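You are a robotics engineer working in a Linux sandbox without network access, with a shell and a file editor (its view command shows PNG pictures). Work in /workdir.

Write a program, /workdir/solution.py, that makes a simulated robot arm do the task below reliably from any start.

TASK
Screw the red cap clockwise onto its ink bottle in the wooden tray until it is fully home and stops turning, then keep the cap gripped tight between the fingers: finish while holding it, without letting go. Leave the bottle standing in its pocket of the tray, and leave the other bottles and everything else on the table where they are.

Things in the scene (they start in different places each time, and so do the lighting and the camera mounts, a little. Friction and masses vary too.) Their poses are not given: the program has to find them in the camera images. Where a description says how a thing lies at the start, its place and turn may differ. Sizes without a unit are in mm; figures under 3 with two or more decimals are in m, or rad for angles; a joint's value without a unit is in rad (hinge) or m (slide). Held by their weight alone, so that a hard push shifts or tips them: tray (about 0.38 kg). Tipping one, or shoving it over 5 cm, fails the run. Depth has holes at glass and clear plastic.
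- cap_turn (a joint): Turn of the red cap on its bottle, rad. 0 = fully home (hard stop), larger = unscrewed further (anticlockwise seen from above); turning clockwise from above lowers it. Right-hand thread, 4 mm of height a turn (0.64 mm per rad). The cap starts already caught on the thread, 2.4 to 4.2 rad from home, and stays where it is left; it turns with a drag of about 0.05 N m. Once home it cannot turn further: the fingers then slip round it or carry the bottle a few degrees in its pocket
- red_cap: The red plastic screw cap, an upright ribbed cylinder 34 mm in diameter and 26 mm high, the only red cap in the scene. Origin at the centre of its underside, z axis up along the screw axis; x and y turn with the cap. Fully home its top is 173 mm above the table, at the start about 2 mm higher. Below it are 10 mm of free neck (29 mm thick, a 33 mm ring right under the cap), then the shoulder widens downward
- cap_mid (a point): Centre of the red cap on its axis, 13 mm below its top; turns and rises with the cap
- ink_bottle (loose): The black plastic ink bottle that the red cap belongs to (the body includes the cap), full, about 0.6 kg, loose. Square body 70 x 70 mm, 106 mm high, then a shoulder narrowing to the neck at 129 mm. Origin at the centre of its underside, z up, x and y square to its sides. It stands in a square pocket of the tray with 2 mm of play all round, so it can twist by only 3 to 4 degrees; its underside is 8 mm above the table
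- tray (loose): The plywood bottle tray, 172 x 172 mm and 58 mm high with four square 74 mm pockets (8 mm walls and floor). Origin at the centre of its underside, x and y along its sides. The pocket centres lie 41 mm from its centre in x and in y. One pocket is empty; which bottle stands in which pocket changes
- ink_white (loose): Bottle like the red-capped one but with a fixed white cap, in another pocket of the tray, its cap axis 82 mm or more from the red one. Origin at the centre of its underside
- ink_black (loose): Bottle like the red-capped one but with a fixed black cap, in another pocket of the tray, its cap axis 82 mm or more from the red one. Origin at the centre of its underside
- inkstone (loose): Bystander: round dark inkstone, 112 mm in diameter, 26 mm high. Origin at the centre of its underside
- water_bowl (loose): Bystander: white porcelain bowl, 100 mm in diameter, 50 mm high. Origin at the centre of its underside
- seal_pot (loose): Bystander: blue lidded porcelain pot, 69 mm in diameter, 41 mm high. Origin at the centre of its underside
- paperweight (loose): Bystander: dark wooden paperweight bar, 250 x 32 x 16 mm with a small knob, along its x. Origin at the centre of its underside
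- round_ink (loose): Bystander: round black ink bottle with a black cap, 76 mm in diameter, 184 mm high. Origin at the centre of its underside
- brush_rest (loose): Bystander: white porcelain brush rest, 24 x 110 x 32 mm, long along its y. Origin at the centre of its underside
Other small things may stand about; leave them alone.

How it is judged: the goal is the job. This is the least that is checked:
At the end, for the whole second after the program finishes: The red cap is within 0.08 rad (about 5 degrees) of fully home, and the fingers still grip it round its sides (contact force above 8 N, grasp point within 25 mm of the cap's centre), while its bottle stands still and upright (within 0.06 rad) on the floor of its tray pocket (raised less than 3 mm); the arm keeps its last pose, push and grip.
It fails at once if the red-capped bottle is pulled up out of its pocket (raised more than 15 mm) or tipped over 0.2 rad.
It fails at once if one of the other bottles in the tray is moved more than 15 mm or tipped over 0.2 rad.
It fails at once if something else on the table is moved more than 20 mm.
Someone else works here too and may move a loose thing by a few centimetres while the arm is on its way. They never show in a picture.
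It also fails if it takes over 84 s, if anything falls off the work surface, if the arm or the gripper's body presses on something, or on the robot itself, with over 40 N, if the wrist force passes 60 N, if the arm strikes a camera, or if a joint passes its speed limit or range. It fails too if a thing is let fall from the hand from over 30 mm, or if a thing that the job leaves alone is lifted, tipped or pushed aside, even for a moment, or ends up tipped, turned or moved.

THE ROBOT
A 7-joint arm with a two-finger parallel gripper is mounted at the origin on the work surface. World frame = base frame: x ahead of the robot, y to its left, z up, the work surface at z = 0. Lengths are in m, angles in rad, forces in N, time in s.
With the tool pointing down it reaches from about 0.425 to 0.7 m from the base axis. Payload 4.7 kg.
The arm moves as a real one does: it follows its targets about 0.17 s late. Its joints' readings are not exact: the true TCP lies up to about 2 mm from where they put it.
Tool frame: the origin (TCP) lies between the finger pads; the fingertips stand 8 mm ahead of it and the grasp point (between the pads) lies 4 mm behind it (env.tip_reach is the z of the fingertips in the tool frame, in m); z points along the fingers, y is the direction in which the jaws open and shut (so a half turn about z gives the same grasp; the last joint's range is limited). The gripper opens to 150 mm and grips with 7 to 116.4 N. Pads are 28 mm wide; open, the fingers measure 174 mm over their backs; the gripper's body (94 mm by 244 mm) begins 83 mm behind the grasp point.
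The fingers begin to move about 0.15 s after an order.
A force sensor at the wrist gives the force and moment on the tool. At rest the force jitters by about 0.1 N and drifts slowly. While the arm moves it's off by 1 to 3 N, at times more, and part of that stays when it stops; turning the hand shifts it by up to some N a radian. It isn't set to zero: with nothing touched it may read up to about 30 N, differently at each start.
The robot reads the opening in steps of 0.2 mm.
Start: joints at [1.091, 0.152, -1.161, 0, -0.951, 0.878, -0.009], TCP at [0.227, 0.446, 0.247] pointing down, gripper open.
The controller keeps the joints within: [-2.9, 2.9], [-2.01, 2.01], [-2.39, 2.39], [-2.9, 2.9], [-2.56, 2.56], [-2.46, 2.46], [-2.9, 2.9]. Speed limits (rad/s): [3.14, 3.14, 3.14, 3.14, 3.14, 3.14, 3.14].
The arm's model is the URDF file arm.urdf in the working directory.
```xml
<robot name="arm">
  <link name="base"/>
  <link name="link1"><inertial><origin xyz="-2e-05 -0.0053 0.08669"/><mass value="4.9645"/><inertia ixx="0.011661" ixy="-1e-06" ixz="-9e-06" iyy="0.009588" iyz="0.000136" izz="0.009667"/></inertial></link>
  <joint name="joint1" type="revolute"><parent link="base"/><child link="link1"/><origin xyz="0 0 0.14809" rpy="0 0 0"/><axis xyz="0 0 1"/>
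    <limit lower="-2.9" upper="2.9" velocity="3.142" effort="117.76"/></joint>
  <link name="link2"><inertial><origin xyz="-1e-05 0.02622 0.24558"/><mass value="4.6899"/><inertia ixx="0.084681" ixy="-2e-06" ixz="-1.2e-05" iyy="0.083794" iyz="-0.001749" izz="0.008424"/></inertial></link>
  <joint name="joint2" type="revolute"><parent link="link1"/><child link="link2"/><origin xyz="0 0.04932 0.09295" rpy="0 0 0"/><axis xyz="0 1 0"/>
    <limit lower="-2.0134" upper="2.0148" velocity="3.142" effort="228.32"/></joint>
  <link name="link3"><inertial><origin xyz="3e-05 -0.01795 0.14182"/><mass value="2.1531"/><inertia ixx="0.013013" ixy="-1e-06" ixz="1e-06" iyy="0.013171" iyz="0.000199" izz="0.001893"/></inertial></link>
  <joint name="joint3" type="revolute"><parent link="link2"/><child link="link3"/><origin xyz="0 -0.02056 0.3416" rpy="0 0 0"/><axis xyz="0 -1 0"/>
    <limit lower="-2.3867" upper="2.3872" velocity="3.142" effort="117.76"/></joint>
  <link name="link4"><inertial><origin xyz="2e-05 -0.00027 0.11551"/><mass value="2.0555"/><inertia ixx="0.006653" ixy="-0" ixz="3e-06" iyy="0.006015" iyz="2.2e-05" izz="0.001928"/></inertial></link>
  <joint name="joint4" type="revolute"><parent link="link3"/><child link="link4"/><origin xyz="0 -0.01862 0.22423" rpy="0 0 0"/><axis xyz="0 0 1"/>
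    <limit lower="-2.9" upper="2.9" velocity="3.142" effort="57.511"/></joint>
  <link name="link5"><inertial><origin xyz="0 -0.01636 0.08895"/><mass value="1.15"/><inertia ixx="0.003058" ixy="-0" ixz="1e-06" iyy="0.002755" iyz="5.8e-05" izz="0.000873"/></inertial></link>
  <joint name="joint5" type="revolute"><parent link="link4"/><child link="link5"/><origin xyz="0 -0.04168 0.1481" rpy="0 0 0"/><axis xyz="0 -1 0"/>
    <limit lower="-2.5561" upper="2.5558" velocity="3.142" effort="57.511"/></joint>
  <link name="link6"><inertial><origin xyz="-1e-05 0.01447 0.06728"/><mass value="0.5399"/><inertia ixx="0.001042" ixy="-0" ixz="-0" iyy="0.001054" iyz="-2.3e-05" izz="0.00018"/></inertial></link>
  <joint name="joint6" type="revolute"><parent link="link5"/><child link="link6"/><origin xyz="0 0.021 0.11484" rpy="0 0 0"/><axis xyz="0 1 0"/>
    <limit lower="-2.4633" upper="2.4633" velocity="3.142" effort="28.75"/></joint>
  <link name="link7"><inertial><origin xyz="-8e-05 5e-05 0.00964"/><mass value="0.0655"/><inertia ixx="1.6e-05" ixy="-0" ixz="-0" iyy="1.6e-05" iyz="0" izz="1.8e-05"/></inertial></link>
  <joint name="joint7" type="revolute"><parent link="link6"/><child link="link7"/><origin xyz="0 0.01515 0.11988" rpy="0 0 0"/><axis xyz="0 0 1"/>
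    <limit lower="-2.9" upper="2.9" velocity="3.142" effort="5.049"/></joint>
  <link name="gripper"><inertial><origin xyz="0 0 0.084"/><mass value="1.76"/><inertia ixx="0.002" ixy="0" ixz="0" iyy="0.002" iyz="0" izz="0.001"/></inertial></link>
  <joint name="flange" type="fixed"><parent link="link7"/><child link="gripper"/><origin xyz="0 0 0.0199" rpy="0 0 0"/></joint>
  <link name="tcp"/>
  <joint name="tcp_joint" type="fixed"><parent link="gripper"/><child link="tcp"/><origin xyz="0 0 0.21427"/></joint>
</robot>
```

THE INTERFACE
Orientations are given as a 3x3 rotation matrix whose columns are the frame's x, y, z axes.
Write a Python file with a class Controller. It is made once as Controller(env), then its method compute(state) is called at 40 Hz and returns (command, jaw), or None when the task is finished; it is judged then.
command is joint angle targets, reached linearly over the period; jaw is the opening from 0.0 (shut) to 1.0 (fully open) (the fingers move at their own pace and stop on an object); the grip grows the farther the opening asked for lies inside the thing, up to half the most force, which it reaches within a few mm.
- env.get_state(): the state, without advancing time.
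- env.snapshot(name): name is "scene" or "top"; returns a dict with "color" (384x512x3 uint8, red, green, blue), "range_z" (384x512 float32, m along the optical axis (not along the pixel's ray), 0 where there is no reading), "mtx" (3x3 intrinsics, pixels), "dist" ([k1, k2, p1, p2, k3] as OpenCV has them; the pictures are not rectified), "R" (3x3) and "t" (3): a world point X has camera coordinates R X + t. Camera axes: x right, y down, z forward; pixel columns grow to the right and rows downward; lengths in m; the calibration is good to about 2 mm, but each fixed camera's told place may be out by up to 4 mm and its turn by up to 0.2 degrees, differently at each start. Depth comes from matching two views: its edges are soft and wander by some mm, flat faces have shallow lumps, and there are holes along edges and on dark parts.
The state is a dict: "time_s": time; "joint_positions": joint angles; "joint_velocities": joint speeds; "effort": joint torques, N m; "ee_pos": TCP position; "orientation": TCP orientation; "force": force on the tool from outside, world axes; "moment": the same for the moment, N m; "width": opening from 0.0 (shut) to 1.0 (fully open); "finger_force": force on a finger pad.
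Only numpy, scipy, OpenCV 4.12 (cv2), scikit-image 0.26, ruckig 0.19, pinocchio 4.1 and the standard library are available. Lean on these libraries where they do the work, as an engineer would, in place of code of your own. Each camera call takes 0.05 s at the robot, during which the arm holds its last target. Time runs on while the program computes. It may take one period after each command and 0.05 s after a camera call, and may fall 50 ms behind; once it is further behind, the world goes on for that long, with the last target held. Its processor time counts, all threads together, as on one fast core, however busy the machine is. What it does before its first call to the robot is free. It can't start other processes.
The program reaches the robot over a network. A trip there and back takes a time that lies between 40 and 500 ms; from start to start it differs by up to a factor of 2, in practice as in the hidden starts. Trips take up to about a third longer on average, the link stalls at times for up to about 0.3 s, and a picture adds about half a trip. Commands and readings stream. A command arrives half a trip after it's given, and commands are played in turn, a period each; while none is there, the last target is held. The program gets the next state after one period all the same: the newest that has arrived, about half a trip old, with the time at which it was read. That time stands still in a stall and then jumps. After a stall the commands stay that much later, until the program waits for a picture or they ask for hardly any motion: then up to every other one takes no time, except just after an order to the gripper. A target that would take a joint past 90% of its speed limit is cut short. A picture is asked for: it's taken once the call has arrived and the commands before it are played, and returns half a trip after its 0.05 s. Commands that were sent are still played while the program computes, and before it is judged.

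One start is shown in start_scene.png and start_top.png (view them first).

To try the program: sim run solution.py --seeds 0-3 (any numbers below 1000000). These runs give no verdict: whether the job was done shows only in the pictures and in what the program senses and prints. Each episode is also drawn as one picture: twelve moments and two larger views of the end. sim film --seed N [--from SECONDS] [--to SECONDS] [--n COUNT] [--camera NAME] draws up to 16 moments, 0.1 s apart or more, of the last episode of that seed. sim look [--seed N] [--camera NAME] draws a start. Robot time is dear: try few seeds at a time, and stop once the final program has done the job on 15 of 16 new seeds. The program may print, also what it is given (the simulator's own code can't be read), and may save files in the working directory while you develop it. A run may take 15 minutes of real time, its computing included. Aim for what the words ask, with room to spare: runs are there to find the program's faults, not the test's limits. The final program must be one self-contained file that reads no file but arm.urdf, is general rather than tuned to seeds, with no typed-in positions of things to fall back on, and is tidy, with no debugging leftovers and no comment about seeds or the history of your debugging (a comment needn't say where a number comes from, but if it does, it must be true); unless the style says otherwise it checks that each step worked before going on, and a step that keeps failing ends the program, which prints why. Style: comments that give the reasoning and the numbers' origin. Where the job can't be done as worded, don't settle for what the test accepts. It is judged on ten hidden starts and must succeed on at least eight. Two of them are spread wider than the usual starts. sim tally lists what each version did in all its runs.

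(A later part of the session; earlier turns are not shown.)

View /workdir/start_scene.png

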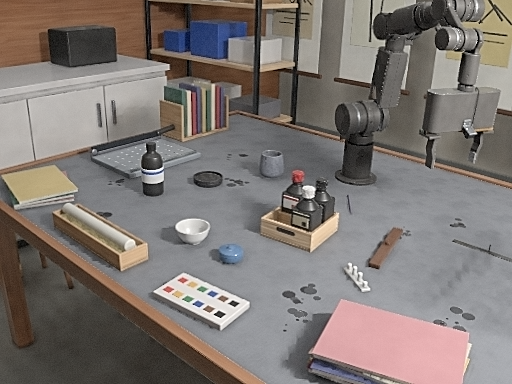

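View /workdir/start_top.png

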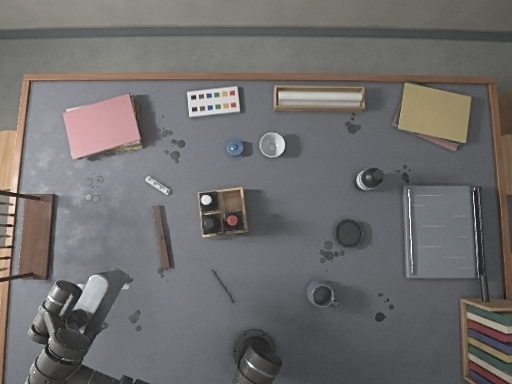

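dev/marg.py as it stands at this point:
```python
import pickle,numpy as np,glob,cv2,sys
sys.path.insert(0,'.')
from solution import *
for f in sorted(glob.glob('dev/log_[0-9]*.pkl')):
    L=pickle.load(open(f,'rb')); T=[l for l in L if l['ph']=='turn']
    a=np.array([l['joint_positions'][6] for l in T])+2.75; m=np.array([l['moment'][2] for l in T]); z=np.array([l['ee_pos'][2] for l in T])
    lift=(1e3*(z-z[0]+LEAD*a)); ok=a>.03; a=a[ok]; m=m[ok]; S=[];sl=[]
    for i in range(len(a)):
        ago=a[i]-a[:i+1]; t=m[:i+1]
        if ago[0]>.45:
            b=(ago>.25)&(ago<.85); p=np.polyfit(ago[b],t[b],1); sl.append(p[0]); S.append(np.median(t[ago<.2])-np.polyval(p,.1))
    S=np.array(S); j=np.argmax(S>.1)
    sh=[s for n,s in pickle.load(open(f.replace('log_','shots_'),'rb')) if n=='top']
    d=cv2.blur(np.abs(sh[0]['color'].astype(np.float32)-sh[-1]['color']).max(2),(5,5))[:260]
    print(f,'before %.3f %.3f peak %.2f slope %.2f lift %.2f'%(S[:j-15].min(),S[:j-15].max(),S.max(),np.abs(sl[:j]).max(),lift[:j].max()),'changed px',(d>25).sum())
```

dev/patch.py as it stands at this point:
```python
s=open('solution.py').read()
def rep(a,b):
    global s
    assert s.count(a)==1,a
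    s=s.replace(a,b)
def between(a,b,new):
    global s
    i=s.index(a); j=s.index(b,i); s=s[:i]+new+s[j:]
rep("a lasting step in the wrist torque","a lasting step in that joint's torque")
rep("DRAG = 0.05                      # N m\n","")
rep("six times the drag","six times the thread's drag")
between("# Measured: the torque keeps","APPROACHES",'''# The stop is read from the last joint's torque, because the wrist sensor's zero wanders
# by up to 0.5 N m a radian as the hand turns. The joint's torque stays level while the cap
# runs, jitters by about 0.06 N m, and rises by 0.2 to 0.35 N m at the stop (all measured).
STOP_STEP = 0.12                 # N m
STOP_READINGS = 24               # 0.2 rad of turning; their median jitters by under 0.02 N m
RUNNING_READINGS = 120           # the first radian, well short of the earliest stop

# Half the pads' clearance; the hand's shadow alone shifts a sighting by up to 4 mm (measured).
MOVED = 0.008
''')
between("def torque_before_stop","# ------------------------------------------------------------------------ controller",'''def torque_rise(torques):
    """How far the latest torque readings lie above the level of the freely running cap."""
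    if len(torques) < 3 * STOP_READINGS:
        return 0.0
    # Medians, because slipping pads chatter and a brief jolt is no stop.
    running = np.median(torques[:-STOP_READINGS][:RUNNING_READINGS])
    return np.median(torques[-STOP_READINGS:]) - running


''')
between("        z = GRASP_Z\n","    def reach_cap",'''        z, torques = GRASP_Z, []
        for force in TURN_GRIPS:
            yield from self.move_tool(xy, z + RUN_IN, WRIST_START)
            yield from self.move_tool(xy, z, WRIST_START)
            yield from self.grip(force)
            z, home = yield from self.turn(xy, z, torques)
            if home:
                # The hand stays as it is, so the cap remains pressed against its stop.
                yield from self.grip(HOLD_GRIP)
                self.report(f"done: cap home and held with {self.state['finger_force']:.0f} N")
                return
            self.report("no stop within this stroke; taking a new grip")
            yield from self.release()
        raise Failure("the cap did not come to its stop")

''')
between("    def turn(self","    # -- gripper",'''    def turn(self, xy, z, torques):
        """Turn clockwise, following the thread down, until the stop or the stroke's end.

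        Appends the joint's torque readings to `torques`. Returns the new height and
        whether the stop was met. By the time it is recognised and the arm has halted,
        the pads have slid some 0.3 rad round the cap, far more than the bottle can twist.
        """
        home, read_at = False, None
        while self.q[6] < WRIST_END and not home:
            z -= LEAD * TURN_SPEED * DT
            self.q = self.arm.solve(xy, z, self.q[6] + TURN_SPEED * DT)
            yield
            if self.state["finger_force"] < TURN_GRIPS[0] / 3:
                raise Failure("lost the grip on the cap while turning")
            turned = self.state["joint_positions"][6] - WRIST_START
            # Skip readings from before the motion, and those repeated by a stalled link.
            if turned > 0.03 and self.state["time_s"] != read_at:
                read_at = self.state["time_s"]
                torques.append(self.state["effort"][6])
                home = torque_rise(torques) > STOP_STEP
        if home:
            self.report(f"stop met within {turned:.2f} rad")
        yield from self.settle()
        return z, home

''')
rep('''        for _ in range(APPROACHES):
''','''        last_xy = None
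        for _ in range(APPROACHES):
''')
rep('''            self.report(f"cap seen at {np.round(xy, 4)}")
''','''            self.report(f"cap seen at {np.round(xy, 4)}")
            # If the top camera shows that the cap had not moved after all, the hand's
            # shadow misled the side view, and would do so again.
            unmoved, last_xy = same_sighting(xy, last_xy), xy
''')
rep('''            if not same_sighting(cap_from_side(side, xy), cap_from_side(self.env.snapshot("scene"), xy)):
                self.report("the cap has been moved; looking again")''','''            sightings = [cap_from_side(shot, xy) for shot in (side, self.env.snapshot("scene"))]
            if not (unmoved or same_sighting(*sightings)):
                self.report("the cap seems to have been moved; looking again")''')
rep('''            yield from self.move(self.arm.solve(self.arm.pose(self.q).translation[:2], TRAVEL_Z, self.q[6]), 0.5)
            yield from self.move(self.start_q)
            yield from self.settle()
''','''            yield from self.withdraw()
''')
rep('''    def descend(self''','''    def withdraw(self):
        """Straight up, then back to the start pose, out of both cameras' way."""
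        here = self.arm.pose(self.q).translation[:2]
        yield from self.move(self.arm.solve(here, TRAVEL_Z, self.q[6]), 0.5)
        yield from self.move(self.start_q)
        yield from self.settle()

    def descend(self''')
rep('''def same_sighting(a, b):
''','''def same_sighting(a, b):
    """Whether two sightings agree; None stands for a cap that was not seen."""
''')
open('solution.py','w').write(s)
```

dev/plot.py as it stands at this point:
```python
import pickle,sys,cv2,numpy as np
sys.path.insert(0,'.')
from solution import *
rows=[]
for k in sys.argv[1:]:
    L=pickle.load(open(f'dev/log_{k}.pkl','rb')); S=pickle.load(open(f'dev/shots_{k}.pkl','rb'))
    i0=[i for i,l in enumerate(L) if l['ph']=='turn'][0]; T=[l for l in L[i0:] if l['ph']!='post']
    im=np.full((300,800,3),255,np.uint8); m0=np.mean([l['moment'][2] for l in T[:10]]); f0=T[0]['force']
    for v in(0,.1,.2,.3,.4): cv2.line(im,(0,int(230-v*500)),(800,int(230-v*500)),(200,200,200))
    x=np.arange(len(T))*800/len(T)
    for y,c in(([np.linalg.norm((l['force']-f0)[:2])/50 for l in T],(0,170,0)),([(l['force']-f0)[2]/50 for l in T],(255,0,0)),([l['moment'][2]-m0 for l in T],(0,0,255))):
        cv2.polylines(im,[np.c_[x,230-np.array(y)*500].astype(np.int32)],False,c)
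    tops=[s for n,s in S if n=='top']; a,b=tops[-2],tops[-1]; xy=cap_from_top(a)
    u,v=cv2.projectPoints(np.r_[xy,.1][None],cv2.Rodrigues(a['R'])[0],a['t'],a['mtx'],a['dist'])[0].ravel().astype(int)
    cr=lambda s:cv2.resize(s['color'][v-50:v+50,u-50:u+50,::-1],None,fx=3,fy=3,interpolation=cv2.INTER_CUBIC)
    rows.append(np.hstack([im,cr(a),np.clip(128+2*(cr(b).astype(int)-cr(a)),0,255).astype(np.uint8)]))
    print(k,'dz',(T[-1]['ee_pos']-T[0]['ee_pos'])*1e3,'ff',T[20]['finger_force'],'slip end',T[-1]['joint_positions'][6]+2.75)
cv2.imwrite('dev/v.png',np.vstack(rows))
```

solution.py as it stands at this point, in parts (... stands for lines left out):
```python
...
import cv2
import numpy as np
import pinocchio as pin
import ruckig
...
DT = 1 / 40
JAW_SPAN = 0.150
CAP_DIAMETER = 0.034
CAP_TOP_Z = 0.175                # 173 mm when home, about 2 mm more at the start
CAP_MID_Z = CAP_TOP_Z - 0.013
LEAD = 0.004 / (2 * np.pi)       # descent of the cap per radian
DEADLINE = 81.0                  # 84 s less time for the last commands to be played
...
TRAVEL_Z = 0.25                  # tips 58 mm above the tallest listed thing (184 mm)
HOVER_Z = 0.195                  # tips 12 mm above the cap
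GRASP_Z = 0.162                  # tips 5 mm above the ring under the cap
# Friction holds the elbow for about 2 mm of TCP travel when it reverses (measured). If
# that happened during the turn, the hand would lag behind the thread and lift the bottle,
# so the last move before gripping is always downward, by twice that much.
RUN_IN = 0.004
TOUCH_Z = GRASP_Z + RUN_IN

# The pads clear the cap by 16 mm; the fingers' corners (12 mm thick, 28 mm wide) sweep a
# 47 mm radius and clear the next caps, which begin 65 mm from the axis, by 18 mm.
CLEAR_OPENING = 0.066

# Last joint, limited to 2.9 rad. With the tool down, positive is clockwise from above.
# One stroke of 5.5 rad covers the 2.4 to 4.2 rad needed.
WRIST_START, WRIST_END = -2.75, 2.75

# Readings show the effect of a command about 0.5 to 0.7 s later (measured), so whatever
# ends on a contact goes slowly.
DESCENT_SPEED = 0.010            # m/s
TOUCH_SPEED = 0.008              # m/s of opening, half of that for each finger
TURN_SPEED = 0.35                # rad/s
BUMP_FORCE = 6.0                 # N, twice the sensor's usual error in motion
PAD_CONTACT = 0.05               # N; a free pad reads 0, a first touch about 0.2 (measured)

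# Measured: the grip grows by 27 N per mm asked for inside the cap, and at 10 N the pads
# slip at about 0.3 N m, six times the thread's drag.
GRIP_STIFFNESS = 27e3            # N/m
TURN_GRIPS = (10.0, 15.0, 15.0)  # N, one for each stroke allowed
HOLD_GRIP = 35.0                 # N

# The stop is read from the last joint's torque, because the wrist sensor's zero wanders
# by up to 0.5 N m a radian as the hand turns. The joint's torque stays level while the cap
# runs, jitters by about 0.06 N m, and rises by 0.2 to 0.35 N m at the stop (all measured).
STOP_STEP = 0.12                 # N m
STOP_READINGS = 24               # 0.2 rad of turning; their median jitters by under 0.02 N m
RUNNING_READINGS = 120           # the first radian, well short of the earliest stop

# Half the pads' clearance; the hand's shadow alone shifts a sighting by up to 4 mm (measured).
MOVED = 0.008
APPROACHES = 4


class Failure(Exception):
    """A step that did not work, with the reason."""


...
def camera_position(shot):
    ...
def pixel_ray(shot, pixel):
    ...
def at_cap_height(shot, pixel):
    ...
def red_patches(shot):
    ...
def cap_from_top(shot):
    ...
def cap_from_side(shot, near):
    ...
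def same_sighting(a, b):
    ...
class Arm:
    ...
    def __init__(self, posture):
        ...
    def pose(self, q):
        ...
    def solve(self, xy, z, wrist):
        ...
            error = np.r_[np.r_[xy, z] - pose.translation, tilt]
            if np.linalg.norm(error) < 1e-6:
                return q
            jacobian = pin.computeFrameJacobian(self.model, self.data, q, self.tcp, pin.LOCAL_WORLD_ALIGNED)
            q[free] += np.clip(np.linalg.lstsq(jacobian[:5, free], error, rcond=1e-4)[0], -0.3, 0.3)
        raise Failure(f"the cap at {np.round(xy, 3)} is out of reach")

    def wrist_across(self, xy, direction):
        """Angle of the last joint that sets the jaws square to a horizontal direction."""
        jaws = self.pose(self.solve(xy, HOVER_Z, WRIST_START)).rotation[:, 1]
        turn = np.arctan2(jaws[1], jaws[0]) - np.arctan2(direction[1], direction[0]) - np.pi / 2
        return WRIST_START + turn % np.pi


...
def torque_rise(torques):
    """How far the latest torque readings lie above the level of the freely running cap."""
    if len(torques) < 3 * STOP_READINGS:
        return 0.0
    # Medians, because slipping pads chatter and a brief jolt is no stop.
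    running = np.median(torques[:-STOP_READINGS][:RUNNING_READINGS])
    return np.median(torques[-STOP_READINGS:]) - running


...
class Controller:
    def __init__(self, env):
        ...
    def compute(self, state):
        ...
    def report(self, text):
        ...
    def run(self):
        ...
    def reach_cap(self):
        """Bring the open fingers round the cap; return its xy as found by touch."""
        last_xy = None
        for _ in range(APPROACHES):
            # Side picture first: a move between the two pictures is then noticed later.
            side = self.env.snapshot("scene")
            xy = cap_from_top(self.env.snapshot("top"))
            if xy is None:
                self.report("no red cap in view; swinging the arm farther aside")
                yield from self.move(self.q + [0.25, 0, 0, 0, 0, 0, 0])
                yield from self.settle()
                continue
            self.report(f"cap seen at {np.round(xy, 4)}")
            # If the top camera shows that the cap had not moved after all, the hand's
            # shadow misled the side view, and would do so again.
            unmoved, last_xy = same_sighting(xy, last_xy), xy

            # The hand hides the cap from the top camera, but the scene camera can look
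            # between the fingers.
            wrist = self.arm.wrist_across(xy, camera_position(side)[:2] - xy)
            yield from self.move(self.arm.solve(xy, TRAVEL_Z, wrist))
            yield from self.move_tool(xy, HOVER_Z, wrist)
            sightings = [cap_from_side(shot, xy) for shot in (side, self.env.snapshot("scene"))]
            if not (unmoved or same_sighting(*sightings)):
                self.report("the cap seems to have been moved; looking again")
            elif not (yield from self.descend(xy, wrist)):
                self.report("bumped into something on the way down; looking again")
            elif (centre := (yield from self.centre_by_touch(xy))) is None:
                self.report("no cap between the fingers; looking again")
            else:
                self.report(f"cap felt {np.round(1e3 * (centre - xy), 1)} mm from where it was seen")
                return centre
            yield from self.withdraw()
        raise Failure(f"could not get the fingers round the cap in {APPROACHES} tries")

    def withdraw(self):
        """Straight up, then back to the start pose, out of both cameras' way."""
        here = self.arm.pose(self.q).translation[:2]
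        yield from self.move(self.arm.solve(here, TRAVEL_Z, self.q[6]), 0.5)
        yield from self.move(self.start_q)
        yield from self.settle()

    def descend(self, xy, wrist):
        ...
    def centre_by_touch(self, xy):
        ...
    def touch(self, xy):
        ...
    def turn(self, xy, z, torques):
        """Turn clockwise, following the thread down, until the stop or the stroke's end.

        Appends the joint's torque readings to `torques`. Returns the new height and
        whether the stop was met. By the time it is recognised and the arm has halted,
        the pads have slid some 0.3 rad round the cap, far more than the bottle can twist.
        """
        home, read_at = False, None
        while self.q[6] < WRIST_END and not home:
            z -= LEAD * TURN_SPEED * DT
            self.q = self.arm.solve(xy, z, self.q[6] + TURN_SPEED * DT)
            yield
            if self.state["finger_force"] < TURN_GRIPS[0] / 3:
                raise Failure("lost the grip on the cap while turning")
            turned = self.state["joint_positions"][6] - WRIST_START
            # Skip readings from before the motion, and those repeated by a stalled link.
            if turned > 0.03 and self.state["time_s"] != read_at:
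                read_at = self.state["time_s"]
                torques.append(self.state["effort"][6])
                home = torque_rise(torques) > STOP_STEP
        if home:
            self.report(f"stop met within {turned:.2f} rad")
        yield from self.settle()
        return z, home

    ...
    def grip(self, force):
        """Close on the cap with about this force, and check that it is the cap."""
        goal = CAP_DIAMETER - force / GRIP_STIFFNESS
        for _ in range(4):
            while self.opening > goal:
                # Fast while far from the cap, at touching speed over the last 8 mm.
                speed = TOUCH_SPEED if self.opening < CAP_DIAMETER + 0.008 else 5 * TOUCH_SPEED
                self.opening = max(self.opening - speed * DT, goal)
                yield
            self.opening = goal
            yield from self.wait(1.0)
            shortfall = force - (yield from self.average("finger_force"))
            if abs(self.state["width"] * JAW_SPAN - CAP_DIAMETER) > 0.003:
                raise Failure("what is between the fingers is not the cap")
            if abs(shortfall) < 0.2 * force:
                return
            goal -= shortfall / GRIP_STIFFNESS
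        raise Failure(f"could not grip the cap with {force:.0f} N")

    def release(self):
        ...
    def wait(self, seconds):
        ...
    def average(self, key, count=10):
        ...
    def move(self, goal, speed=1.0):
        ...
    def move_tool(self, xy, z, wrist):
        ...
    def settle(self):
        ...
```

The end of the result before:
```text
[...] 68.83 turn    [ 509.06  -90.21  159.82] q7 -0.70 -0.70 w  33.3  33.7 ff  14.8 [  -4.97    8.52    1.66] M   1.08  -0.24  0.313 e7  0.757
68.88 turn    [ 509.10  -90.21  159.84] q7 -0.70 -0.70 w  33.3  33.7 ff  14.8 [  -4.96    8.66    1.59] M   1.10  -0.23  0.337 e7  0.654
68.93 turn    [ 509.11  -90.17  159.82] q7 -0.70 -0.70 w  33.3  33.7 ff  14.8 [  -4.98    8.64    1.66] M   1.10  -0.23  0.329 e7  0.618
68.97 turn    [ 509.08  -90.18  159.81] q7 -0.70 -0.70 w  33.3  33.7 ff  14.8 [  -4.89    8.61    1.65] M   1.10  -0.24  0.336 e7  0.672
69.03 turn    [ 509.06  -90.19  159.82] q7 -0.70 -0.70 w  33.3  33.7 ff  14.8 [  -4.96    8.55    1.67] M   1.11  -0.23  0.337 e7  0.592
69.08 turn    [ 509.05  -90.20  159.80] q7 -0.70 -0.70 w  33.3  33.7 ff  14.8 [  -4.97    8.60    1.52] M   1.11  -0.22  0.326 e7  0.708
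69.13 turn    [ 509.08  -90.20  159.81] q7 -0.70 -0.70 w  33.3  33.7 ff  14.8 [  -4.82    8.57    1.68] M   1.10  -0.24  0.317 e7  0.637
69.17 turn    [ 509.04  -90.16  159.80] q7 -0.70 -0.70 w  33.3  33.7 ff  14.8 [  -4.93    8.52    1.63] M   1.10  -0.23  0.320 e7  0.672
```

```bash
cd /workdir; cat > dev/patch2.py <<'E'
exec(open('dev/patch.py').read().split('rep("a lasting')[0])
rep("TURN_SPEED = 0.35 ","TURN_SPEED = 0.25 ")
between("# Measured: the grip grows","# The stop is read",'''# Measured: the grip grows by 27 N per mm asked for beyond 0.13 mm inside the cap. The pads
# slip at 0.03 to 0.045 N m per N of grip, and the tray can begin to creep at 0.5 N m. So
# the cap is turned with the gripper's least force, which still gives four times the drag.
GRIP_STIFFNESS = 27e3            # N/m
GRIP_ONSET = CAP_DIAMETER - 0.00013
TURN_GRIPS = (7.0, 9.0)          # N, one for each stroke allowed
HOLD_GRIP = 35.0                 # N

''')
between("# runs, jitters","\n# Half the pads",'''# runs, jitters by about 0.06 N m, and rises by 0.15 N m or more at the stop (all measured).
STOP_STEP = 0.08                 # N m, about half the smallest rise
STOP_READINGS = 32               # 0.2 rad of turning; their mean jitters by about 0.01 N m
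RUNNING_READINGS = 160           # the first radian, well short of the earliest stop
''')
between("    # Medians, because","\n\n\n# ---",'''    running = np.mean(torques[:-STOP_READINGS][:RUNNING_READINGS])
    return np.mean(torques[-STOP_READINGS:]) - running''')
rep("goal = CAP_DIAMETER - force","goal = GRIP_ONSET - force")
rep("some 0.3 rad round the cap, far more than the bottle can twist.","some 0.2 rad round the cap, more than the bottle can twist.")
open('solution.py','w').write(s)
E
python dev/patch2.py
cat > dev/marg.py <<'E'
import pickle,numpy as np,sys
sys.path.insert(0,'.')
from solution import *
for k in sys.argv[1:]:
    L=pickle.load(open(f'dev/log_{k}.pkl','rb')); T=[l for l in L if l['ph']=='turn' and l['joint_positions'][6]>-2.72]
    T=[l for i,l in enumerate(T) if i==0 or l['time_s']!=T[i-1]['time_s']]
    e=[l['effort'][6] for l in T]; S=np.array([torque_rise(e[:i]) for i in range(len(e))]); j=np.argmax(S>STOP_STEP)
    a=np.array([l['joint_positions'][6] for l in T])+2.75; z=np.array([l['ee_pos'][2] for l in T])
    print(k,'before %.3f peak %.2f lift %.2f'%(S[:j-25].max(),S.max(),(1e3*(z-z[0]+LEAD*a))[:j].max()))
E
python dev/marg.py 15522 17111 19277 24482 28070 44456 49305 5187 99777
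cat solution.py dev/wrap.py > dev/w.py; sim run dev/w.py --seeds 11-14 | tee dev/out;  sim run dev/w.py --seeds 8 | tee -a dev/out; K=$(awk '$1=="log"{print $2}' dev/out); python dev/plot.py $K; python dev/marg.py $K
```

View /workdir/dev/v.png

```text
15522 before 0.017 peak 0.32 lift 0.10
17111 before 0.029 peak 0.32 lift 0.17
19277 before 0.033 peak 0.28 lift 1.37
24482 before 0.020 peak 0.34 lift 0.11
28070 before 0.018 peak 0.29 lift 0.17
44456 before 0.029 peak 0.33 lift 0.18
49305 before 0.023 peak 0.23 lift 0.09
5187 before 0.023 peak 0.30 lift 0.10
99777 before 0.034 peak 0.28 lift 0.12
seed 11: ran (51.62 s, 0.07 s of it while the program computed)
  peaks (forces smoothed over 0.04 s; joint_speed as a share of its limit): {'wrist_N': 6.32, 'joint_speed': 0.57}
  printed:
      0.0 s  cap seen at [ 0.5043 -0.0934]
       side [ 0.50362274 -0.09762182]
       side [ 0.50398787 -0.09723116]
     20.7 s  cap felt [4.  0.2] mm from where it was seen
     41.8 s  stop met within 3.98 rad
     43.8 s  done: cap home and held with 35 N
    after [ 0.50377889 -0.09379696]
    log 44204
seed 12: ran (54.14 s)
  peaks (forces smoothed over 0.04 s; joint_speed as a share of its limit): {'wrist_N': 6.33, 'joint_speed': 0.57}
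  printed:
      0.0 s  cap seen at [0.4937 0.2001]
       side [0.50112918 0.20422802]
       side [0.50098626 0.20408352]
     22.3 s  cap felt [-0.8 -2.8] mm from where it was seen
     44.5 s  stop met within 4.19 rad
     46.6 s  done: cap home and held with 35 N
    after [0.4935612 0.1999309]
    log 45318
seed 13: ran (55.56 s)
  peaks (forces smoothed over 0.04 s; joint_speed as a share of its limit): {'wrist_N': 7.86, 'joint_speed': 0.61}
  printed:
      0.0 s  cap seen at [0.6433 0.2558]
       side [0.63826157 0.25608636]
       side [0.63828934 0.25598668]
     21.8 s  cap felt [-3.  -2.4] mm from where it was seen
     43.5 s  stop met within 4.01 rad
     47.9 s  done: cap home and held with 34 N
    after [0.64241922 0.2551669 ]
    log 54147
seed 14: ran (54.77 s)
  peaks (forces smoothed over 0.04 s; joint_speed as a share of its limit): {'wrist_N': 7.52, 'joint_speed': 0.57}
  printed:
      0.0 s  cap seen at [0.6975 0.0969]
       side [0.70224395 0.09892849]
       side [0.70222285 0.0990519 ]
     20.4 s  cap felt [ 2.2 -4.3] mm from where it was seen
     42.9 s  stop met within 4.27 rad
     47.2 s  done: cap home and held with 35 N
    after [0.69706729 0.09671642]
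    log 34136
seed 11 drawn, picture: /workdir/pics/film_22_11.png
seed 12 drawn, picture: /workdir/pics/film_22_12.png
seed 13 drawn, picture: /workdir/pics/film_22_13.png
seed 14 drawn, picture: /workdir/pics/film_22_14.png
4 run
seed 8: ran (50.5 s)
  peaks (forces smoothed over 0.04 s; joint_speed as a share of its limit): {'wrist_N': 6.96, 'joint_speed': 0.57}
  printed:
      0.0 s  cap seen at [0.5534 0.1488]
       side [0.55285693 0.15124963]
       side [0.55519624 0.15257501]
     22.3 s  cap felt [-0.5  0.3] mm from where it was seen
     41.4 s  stop met within 3.60 rad
     43.4 s  done: cap home and held with 35 N
    after [0.55319315 0.14847892]
    log 49305
seed 8 drawn, picture: /workdir/pics/film_23_8.png
1 run
44204 dz [ 0.10355423 -0.02883894 -2.77126483] ff 7.609508782625198 slip end 4.074731741052146
45318 dz [-0.44220421  0.66962673 -2.93939196] ff 7.654239982366562 slip end 4.318847411403974
54147 dz [ 0.60135163 -0.87347646 -2.26711651] ff 7.564678341150284 slip end 4.137395576413506
34136 dz [-0.05949556  1.03084935 -2.69048198] ff 7.575384825468063 slip end 4.369132789947894
49305 dz [-0.14136415  0.04670212 -2.78574098] ff 7.553754150867462 slip end 3.7124610062232755
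44204 before 0.034 peak 0.22 lift 0.08
45318 before 0.032 peak 0.24 lift 0.10
54147 before 0.025 peak 0.21 lift 0.24
34136 before 0.028 peak 0.26 lift 0.15
49305 before 0.022 peak 0.20 lift 0.08
```

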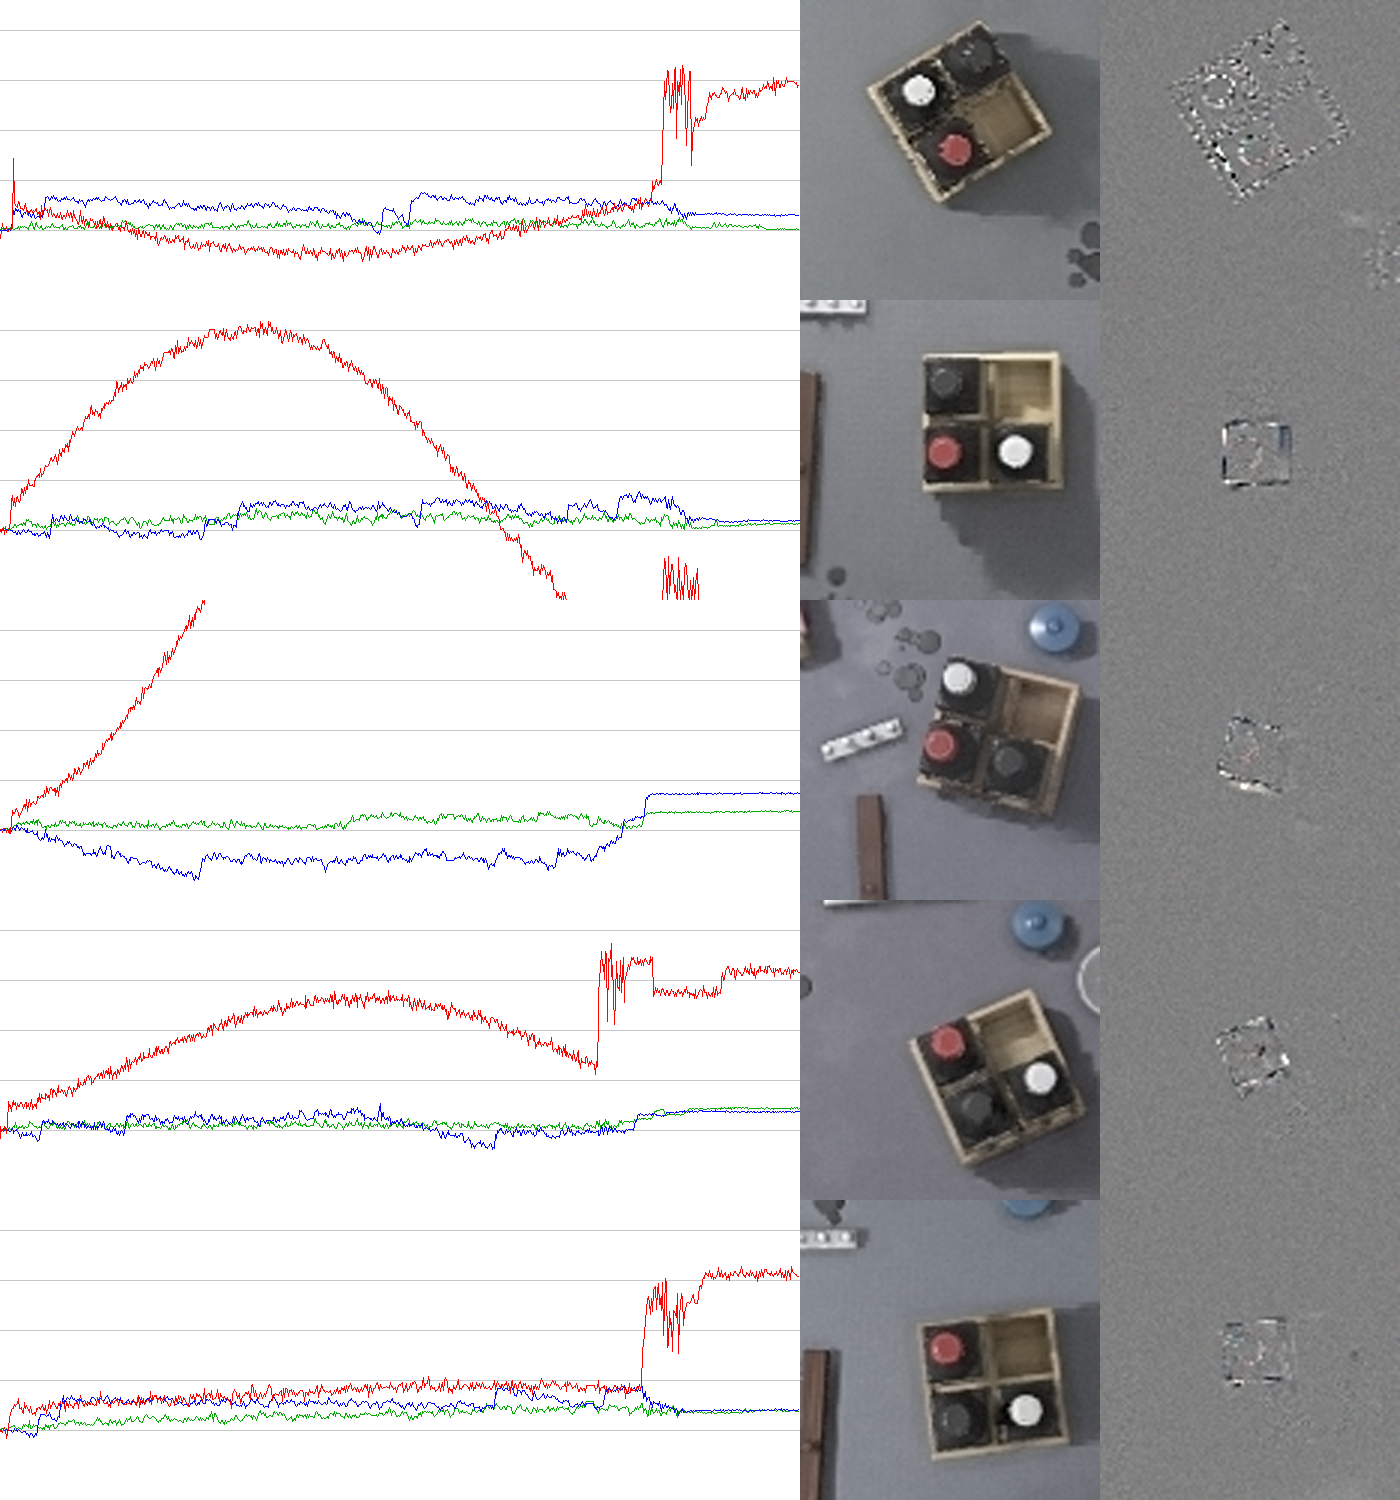

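```bash
cd /workdir; cat > dev/patch3.py <<'E'
exec(open('dev/patch.py').read().split('rep("a lasting')[0])
rep('''        yield from self.settle()
        return z, home''','''        # Let the wrist come to rest before the grip changes, or it would carry the tray round.
        yield from self.wait(1.2)
        return z, home''')
rep('''            yield from self.move(self.arm.solve(xy, TRAVEL_Z, wrist))
''','''            yield from self.move(self.arm.above(xy, wrist))
''')
rep('''self.arm.solve(here, TRAVEL_Z, self.q[6])''','''self.arm.above(here, self.q[6])''')
rep('"""Straight up, then','"""Up, then')
rep('''    def wrist_across(''','''    def above(self, xy, wrist):
        """Joint angles at travel height over xy, or as near as the reach up there allows."""
        return self.solve(xy * min(1.0, TRAVEL_REACH / np.linalg.norm(xy)), TRAVEL_Z, wrist)

    def wrist_across(''')
rep('''TOUCH_Z = GRASP_Z + RUN_IN
''','''TOUCH_Z = GRASP_Z + RUN_IN
TRAVEL_REACH = 0.72              # at TRAVEL_Z the arm is nearly straight beyond this radius
''')
between("# The stop is read","STOP_READINGS =",'''# The stop is read from the last joint's torque, because the wrist sensor's zero can wander
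# by several tenths of a N m a radian as the hand turns. The joint's torque stays level while
# the cap runs, jitters by about 0.06 N m, and rises by 0.2 N m or more at the stop (measured).
STOP_STEP = 0.08                 # N m, under half of that rise
''')
rep("APPROACHES = 4","APPROACHES = 4                   # tries at getting the fingers round the cap")
open('solution.py','w').write(s)
E
python dev/patch3.py; python - <<'E'
import pickle,glob
from solution import *
A=Arm(np.array([1.09,0.159,-1.1717,0.0045,-0.9564,0.8746,-0.009]))
for z in (.25,.195,.162):
    for r in np.arange(.68,.82,.005):
        try: q=A.solve(np.array([r,0]),z,0)
        except Failure: print(z,'limit',r,q.round(2)); break
for r in(.72,.75):
    xy=np.array([r,0]); a=A.above(xy,0); b=A.solve(xy,HOVER_Z,0); print([A.pose(a+(b-a)*t).translation.round(3)[[0,2]].tolist() for t in np.linspace(0,1,5)])
for k in (44204,45318,54147,34136,49305):
    L=pickle.load(open(f'dev/log_{k}.pkl','rb')); print(min(l['finger_force'] for l in L if l['ph']=='turn'))
E
cat solution.py
```

```text
0.25 limit 0.7500000000000001 [-0.01  1.12  0.01  0.   -0.03  2.    0.  ]
0.195 limit 0.7700000000000001 [-0.01  1.13 -0.04  0.   -0.27  1.71  0.  ]
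0.162 limit 0.7850000000000001 [-0.01  1.21  0.01  0.   -0.19  1.75  0.  ]
[[0.72, 0.25], [0.721, 0.236], [0.722, 0.223], [0.721, 0.209], [0.72, 0.195]]
[[0.72, 0.25], [0.728, 0.237], [0.736, 0.223], [0.743, 0.209], [0.75, 0.195]]
7.574763670563698
7.611638233065605
7.486734241247177
7.55537286400795
7.491670623421669
"""Screw the red cap home on its ink bottle and finish holding it.

1. Find the cap with the top camera. With the hand just above it, make sure with the
   scene camera that nobody has moved it.
2. Centre the hand on it by touch. The cameras may be out by about 10 mm, while the
   bottle has 2 mm of play and tilts under about 1.3 N at the cap.
3. Turn it with the last joint, gripping so lightly that the pads act as a slipping
   clutch: at the stop they slide round the cap instead of turning the tray.
4. Recognise the stop by a lasting step in that joint's torque, then grip tight.

The steps are generators that yield once per control period.
"""
import cv2
import numpy as np
import pinocchio as pin
import ruckig

# From the task description.
DT = 1 / 40
JAW_SPAN = 0.150
CAP_DIAMETER = 0.034
CAP_TOP_Z = 0.175                # 173 mm when home, about 2 mm more at the start
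CAP_MID_Z = CAP_TOP_Z - 0.013
LEAD = 0.004 / (2 * np.pi)       # descent of the cap per radian
DEADLINE = 81.0                  # 84 s less time for the last commands to be played

# TCP heights; the fingertips are 8 mm lower.
TRAVEL_Z = 0.25                  # tips 58 mm above the tallest listed thing (184 mm)
HOVER_Z = 0.195                  # tips 12 mm above the cap
GRASP_Z = 0.162                  # tips 5 mm above the ring under the cap
# Friction holds the elbow for about 2 mm of TCP travel when it reverses (measured). If
# that happened during the turn, the hand would lag behind the thread and lift the bottle,
# so the last move before gripping is always downward, by twice that much.
RUN_IN = 0.004
TOUCH_Z = GRASP_Z + RUN_IN
TRAVEL_REACH = 0.72              # at TRAVEL_Z the arm is nearly straight beyond this radius

# The pads clear the cap by 16 mm; the fingers' corners (12 mm thick, 28 mm wide) sweep a
# 47 mm radius and clear the next caps, which begin 65 mm from the axis, by 18 mm.
CLEAR_OPENING = 0.066

# Last joint, limited to 2.9 rad. With the tool down, positive is clockwise from above.
# One stroke of 5.5 rad covers the 2.4 to 4.2 rad needed.
WRIST_START, WRIST_END = -2.75, 2.75

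# Readings show the effect of a command about 0.5 to 0.7 s later (measured), so whatever
# ends on a contact goes slowly.
DESCENT_SPEED = 0.010            # m/s
TOUCH_SPEED = 0.008              # m/s of opening, half of that for each finger
TURN_SPEED = 0.25                # rad/s
BUMP_FORCE = 6.0                 # N, twice the sensor's usual error in motion
PAD_CONTACT = 0.05               # N; a free pad reads 0, a first touch about 0.2 (measured)

# Measured: the grip grows by 27 N per mm asked for beyond 0.13 mm inside the cap. The pads
# slip at 0.03 to 0.045 N m per N of grip, and the tray can begin to creep at 0.5 N m. So
# the cap is turned with the gripper's least force, which still gives four times the drag.
GRIP_STIFFNESS = 27e3            # N/m
GRIP_ONSET = CAP_DIAMETER - 0.00013
TURN_GRIPS = (7.0, 9.0)          # N, one for each stroke allowed
HOLD_GRIP = 35.0                 # N

# The stop is read from the last joint's torque, because the wrist sensor's zero can wander
# by several tenths of a N m a radian as the hand turns. The joint's torque stays level while
# the cap runs, jitters by about 0.06 N m, and rises by 0.2 N m or more at the stop (measured).
STOP_STEP = 0.08                 # N m, under half of that rise
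STOP_READINGS = 32               # 0.2 rad of turning; their mean jitters by about 0.01 N m
RUNNING_READINGS = 160           # the first radian, well short of the earliest stop

# Half the pads' clearance; the hand's shadow alone shifts a sighting by up to 4 mm (measured).
MOVED = 0.008
APPROACHES = 4                   # tries at getting the fingers round the cap


class Failure(Exception):
    """A step that did not work, with the reason."""


# ---------------------------------------------------------------------------- vision

def camera_position(shot):
    return -shot["R"].T @ shot["t"]


def pixel_ray(shot, pixel):
    """World direction through a pixel, scaled to unit depth along the optical axis."""
    flat = cv2.undistortPoints(pixel.reshape(1, 1, 2), shot["mtx"], shot["dist"])
    return np.append(flat, 1.0) @ shot["R"]


def at_cap_height(shot, pixel):
    """Where a pixel's ray meets the cap's known height: more exact than the depth image."""
    eye, ray = camera_position(shot), pixel_ray(shot, pixel)
    return (eye + ray * (CAP_MID_Z - eye[2]) / ray[2])[:2]


def red_patches(shot):
    """Yield (centre pixel, area in pixels, valid depths) of each small red patch."""
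    red, green, blue = shot["color"].astype(np.float32).transpose(2, 0, 1)
    # Red over green and blue alike; wood has far more green than blue and drops out.
    excess = red - np.maximum(green, blue) - np.abs(green - blue)
    # In the pictures the cap has an excess of about 70 and covers about 100 pixels.
    count, labels, stats, _ = cv2.connectedComponentsWithStats((excess > 18).astype(np.uint8))
    for i in range(1, count):
        x, y, w, h, area = stats[i]
        if not 20 <= area <= 600:
            continue
        box = np.s_[y:y + h, x:x + w]
        strength = np.where(labels[box] == i, excess[box], 0)
        strength /= np.percentile(strength[strength > 0], 80)
        # Colour bleeds a pixel or two past an edge; the edge itself is at half strength.
        # A soft threshold round that level gives the centre to a fraction of a pixel.
        inside = strength > 0.5
        moments = cv2.moments(np.clip(strength - 0.3, 0, 0.4))
        centre = np.array([x + moments["m10"] / moments["m00"], y + moments["m01"] / moments["m00"]])
        depth = shot["range_z"][box][inside]
        yield centre, inside.sum(), depth[depth > 0]


def cap_from_top(shot):
    """xy of the red patch within reach that has the cap's height and size, or None."""
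    best, least_misfit = None, 1.0
    for centre, area, depths in red_patches(shot):
        if len(depths) < 5:
            continue
        depth = np.median(depths)
        top = camera_position(shot) + depth * pixel_ray(shot, centre)
        diameter = 2 * np.sqrt(area / np.pi) * depth / shot["mtx"][0, 0]
        misfit = max(abs(top[2] - CAP_TOP_Z) / 0.03, abs(diameter - CAP_DIAMETER) / 0.014)
        if misfit < least_misfit and 0.25 < np.hypot(top[0], top[1]) < 0.8:
            best, least_misfit = at_cap_height(shot, centre), misfit
    return best


def cap_from_side(shot, near):
    """Apparent xy of the cap in the scene camera, or None if it is not seen near `near`.

    Another cap may hide part of it, which shifts this by up to 20 mm (measured), so it
    is only good for comparing two pictures.
    """
    points = [at_cap_height(shot, centre) for centre, _, _ in red_patches(shot)]
    points = [p for p in points if np.linalg.norm(p - near) < 0.06]
    return min(points, key=lambda p: np.linalg.norm(p - near), default=None)


def same_sighting(a, b):
    """Whether two sightings agree; None stands for a cap that was not seen."""
    if a is None or b is None:
        return a is None and b is None
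    return np.linalg.norm(a - b) < MOVED


# ------------------------------------------------------------------------ kinematics

class Arm:
    """Kinematics for a tool that points straight down."""

    def __init__(self, posture):
        self.model = pin.buildModelFromUrdf("arm.urdf")
        self.data = self.model.createData()
        self.tcp = self.model.getFrameId("tcp")
        self.posture = posture

    def pose(self, q):
        pin.framesForwardKinematics(self.model, self.data, q)
        return self.data.oMf[self.tcp].copy()

    def solve(self, xy, z, wrist):
        """Joint angles near the start posture, with the last joint at `wrist`."""
        q = self.posture.copy()
        # With joint 4 at zero the arm stays in a vertical plane.
        q[0], q[3], q[6] = np.arctan2(xy[1], xy[0]), 0.0, wrist
        free = [0, 1, 2, 4, 5]
        for _ in range(40):
            pose = self.pose(q)
            tilt = np.cross(pose.rotation[:, 2], [0, 0, -1])[:2]
            error = np.r_[np.r_[xy, z] - pose.translation, tilt]
            if np.linalg.norm(error) < 1e-6:
                return q
            jacobian = pin.computeFrameJacobian(self.model, self.data, q, self.tcp, pin.LOCAL_WORLD_ALIGNED)
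            q[free] += np.clip(np.linalg.lstsq(jacobian[:5, free], error, rcond=1e-4)[0], -0.3, 0.3)
        raise Failure(f"the cap at {np.round(xy, 3)} is out of reach")

    def above(self, xy, wrist):
        """Joint angles at travel height over xy, or as near as the reach up there allows."""
        return self.solve(xy * min(1.0, TRAVEL_REACH / np.linalg.norm(xy)), TRAVEL_Z, wrist)

    def wrist_across(self, xy, direction):
        """Angle of the last joint that sets the jaws square to a horizontal direction."""
        jaws = self.pose(self.solve(xy, HOVER_Z, WRIST_START)).rotation[:, 1]
        turn = np.arctan2(jaws[1], jaws[0]) - np.arctan2(direction[1], direction[0]) - np.pi / 2
        return WRIST_START + turn % np.pi


# -------------------------------------------------------------------- stop detection

def torque_rise(torques):
    """How far the latest torque readings lie above the level of the freely running cap."""
    if len(torques) < 3 * STOP_READINGS:
        return 0.0
    running = np.mean(torques[:-STOP_READINGS][:RUNNING_READINGS])
    return np.mean(torques[-STOP_READINGS:]) - running


# ------------------------------------------------------------------------ controller

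class Controller:
    def __init__(self, env):
        self.env = env
        self.state = env.get_state()
        self.start_q = np.array(self.state["joint_positions"])
        self.arm = Arm(self.start_q)
        self.q = self.start_q.copy()     # joint targets
        self.opening = CLEAR_OPENING     # opening asked for, m
        self.steps = self.run()

    def compute(self, state):
        self.state = state
        try:
            if state["time_s"] > DEADLINE:
                raise Failure("out of time")
            next(self.steps)
        except StopIteration:
            return None
        except Failure as reason:
            print(f"FAILED at {state['time_s']:.1f} s: {reason}")
            return None
        return self.q.copy(), self.opening / JAW_SPAN

    def report(self, text):
        print(f"{self.state['time_s']:5.1f} s  {text}")

    # -- the job

    def run(self):
        xy = yield from self.reach_cap()
        z, torques = GRASP_Z, []
        for force in TURN_GRIPS:
            yield from self.move_tool(xy, z + RUN_IN, WRIST_START)
            yield from self.move_tool(xy, z, WRIST_START)
            yield from self.grip(force)
            z, home = yield from self.turn(xy, z, torques)
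            if home:
                # The hand stays as it is, so the cap remains pressed against its stop.
                yield from self.grip(HOLD_GRIP)
                self.report(f"done: cap home and held with {self.state['finger_force']:.0f} N")
                return
            self.report("no stop within this stroke; taking a new grip")
            yield from self.release()
        raise Failure("the cap did not come to its stop")

    def reach_cap(self):
        """Bring the open fingers round the cap; return its xy as found by touch."""
        last_xy = None
        for _ in range(APPROACHES):
            # Side picture first: a move between the two pictures is then noticed later.
            side = self.env.snapshot("scene")
            xy = cap_from_top(self.env.snapshot("top"))
            if xy is None:
                self.report("no red cap in view; swinging the arm farther aside")
                yield from self.move(self.q + [0.25, 0, 0, 0, 0, 0, 0])
                yield from self.settle()
                continue
            self.report(f"cap seen at {np.round(xy, 4)}")
            # If the top camera shows that the cap had not moved after all, the hand's
            # shadow misled the side view, and would do so again.
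            unmoved, last_xy = same_sighting(xy, last_xy), xy

            # The hand hides the cap from the top camera, but the scene camera can look
            # between the fingers.
            wrist = self.arm.wrist_across(xy, camera_position(side)[:2] - xy)
            yield from self.move(self.arm.above(xy, wrist))
            yield from self.move_tool(xy, HOVER_Z, wrist)
            sightings = [cap_from_side(shot, xy) for shot in (side, self.env.snapshot("scene"))]
            if not (unmoved or same_sighting(*sightings)):
                self.report("the cap seems to have been moved; looking again")
            elif not (yield from self.descend(xy, wrist)):
                self.report("bumped into something on the way down; looking again")
            elif (centre := (yield from self.centre_by_touch(xy))) is None:
                self.report("no cap between the fingers; looking again")
            else:
                self.report(f"cap felt {np.round(1e3 * (centre - xy), 1)} mm from where it was seen")
                return centre
            yield from self.withdraw()
        raise Failure(f"could not get the fingers round the cap in {APPROACHES} tries")

    def withdraw(self):
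        """Up, then back to the start pose, out of both cameras' way."""
        here = self.arm.pose(self.q).translation[:2]
        yield from self.move(self.arm.above(here, self.q[6]), 0.5)
        yield from self.move(self.start_q)
        yield from self.settle()

    def descend(self, xy, wrist):
        """Lower the fingers on either side of the cap; False if they meet anything."""
        rest = yield from self.average("force")
        # The steps at the end cover the time the arm and its readings trail behind.
        heights = np.r_[np.arange(HOVER_Z, TOUCH_Z, -DESCENT_SPEED * DT), [TOUCH_Z] * round(0.8 / DT)]
        for z in heights:
            self.q = self.arm.solve(xy, z, wrist)
            yield
            if np.linalg.norm(self.state["force"] - rest) > BUMP_FORCE:
                self.q = self.arm.solve(xy, self.state["ee_pos"][2] + 0.002, wrist)
                return False
        return True

    def centre_by_touch(self, xy):
        """Feel for the cap along two square directions; its xy, or None."""
        for _ in range(2):
            before = xy
            for wrist in (WRIST_START + np.pi / 2, WRIST_START):
                yield from self.move_tool(xy, TOUCH_Z, wrist)
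                xy = yield from self.touch(xy)
                if xy is None:
                    return None
            # Farther off than a pad's half width (14 mm) the first touch is made with
            # the pad's edge and misleads; near that, feel again.
            if np.linalg.norm(xy - before) < 0.012:
                return xy
        return None

    def touch(self, xy):
        """Close until a pad touches the cap, reopen, and return xy corrected along the jaws."""
        free, touching = [self.state], []
        shut = CAP_DIAMETER - 0.0005     # a light grip at most, should both pads touch
        for _ in range(round(((CLEAR_OPENING - shut) / TOUCH_SPEED + 1.5) / DT)):
            self.opening = max(self.opening - TOUCH_SPEED * DT, shut)
            yield
            if self.state["finger_force"] > PAD_CONTACT:
                touching.append(self.state)
            elif not touching:
                free.append(self.state)
            if len(touching) == 8:
                break
        yield from self.release()
        if len(touching) < 8:
            return None
        # The cap pushes the hand towards the side of the pad that touches it.
        jaws = touching[0]["orientation"][:2, 1]
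        push = np.mean([s["force"] for s in touching], axis=0) - np.mean([s["force"] for s in free[-12:]], axis=0)
        side = np.sign(push[:2] @ jaws)
        # The hand gives way by up to 2 mm in its joints' backlash (measured), so each
        # opening is paired with the TCP position read at the same moment.
        along = np.median([s["ee_pos"][:2] @ jaws + side * (s["width"] * JAW_SPAN - CAP_DIAMETER) / 2
                           for s in touching[:5]])
        return xy + (along - xy @ jaws) * jaws

    def turn(self, xy, z, torques):
        """Turn clockwise, following the thread down, until the stop or the stroke's end.

        Appends the joint's torque readings to `torques`. Returns the new height and
        whether the stop was met. By the time it is recognised and the arm has halted,
        the pads have slid some 0.2 rad round the cap, more than the bottle can twist.
        """
        home, read_at = False, None
        while self.q[6] < WRIST_END and not home:
            z -= LEAD * TURN_SPEED * DT
            self.q = self.arm.solve(xy, z, self.q[6] + TURN_SPEED * DT)
            yield
            if self.state["finger_force"] < TURN_GRIPS[0] / 3:
                raise Failure("lost the grip on the cap while turning")
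            turned = self.state["joint_positions"][6] - WRIST_START
            # Skip readings from before the motion, and those repeated by a stalled link.
            if turned > 0.03 and self.state["time_s"] != read_at:
                read_at = self.state["time_s"]
                torques.append(self.state["effort"][6])
                home = torque_rise(torques) > STOP_STEP
        if home:
            self.report(f"stop met within {turned:.2f} rad")
        # Let the wrist come to rest before the grip changes, or it would carry the tray round.
        yield from self.wait(1.2)
        return z, home

    # -- gripper

    def grip(self, force):
        """Close on the cap with about this force, and check that it is the cap."""
        goal = GRIP_ONSET - force / GRIP_STIFFNESS
        for _ in range(4):
            while self.opening > goal:
                # Fast while far from the cap, at touching speed over the last 8 mm.
                speed = TOUCH_SPEED if self.opening < CAP_DIAMETER + 0.008 else 5 * TOUCH_SPEED
                self.opening = max(self.opening - speed * DT, goal)
                yield
            self.opening = goal
            yield from self.wait(1.0)
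            shortfall = force - (yield from self.average("finger_force"))
            if abs(self.state["width"] * JAW_SPAN - CAP_DIAMETER) > 0.003:
                raise Failure("what is between the fingers is not the cap")
            if abs(shortfall) < 0.2 * force:
                return
            goal -= shortfall / GRIP_STIFFNESS
        raise Failure(f"could not grip the cap with {force:.0f} N")

    def release(self):
        self.opening = CLEAR_OPENING
        for _ in range(round(3.0 / DT)):
            yield
            if self.state["width"] * JAW_SPAN > CLEAR_OPENING - 0.002:
                return
        raise Failure("the fingers do not open")

    # -- motion

    def wait(self, seconds):
        for _ in range(round(seconds / DT)):
            yield

    def average(self, key, count=10):
        readings = []
        for _ in range(count):
            yield
            readings.append(self.state[key])
        return np.mean(readings, axis=0)

    def move(self, goal, speed=1.0):
        """Straight, jerk-limited move in joint space; `speed` in rad/s for joints 1 to 6."""
        request, trajectory = ruckig.InputParameter(7), ruckig.Trajectory(7)
        request.current_position, request.target_position = self.q, goal
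        limits = np.array([speed] * 6 + [1.8])
        request.max_velocity, request.max_acceleration, request.max_jerk = limits, 2 * limits, 10 * limits
        request.synchronization = ruckig.Synchronization.Phase
        ruckig.Ruckig(7).calculate(request, trajectory)
        for t in np.arange(DT, trajectory.duration + DT, DT):
            self.q = np.array(trajectory.at_time(min(t, trajectory.duration))[0])
            yield

    def move_tool(self, xy, z, wrist):
        """A short, slow move near the cap, ending at rest."""
        yield from self.move(self.arm.solve(xy, z, wrist), 0.2)
        yield from self.settle()

    def settle(self):
        """Wait for the arm to arrive. Joint friction holds small moves up for a second or two."""
        goal = self.arm.pose(self.q).translation
        arrived = 0
        for _ in range(round(3.0 / DT)):
            yield
            miss = np.linalg.norm(self.state["ee_pos"] - goal)
            turned = abs(self.state["joint_positions"][6] - self.q[6]) < 0.01
            arrived = arrived + 1 if miss < 0.001 and turned else 0
            if arrived == 8:
                return
        # Backlash may leave it up to 2 mm off for good; twice that means it is blocked.
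        if miss > 0.004:
            raise Failure(f"the arm stopped {1e3 * miss:.0f} mm short of its target")
```

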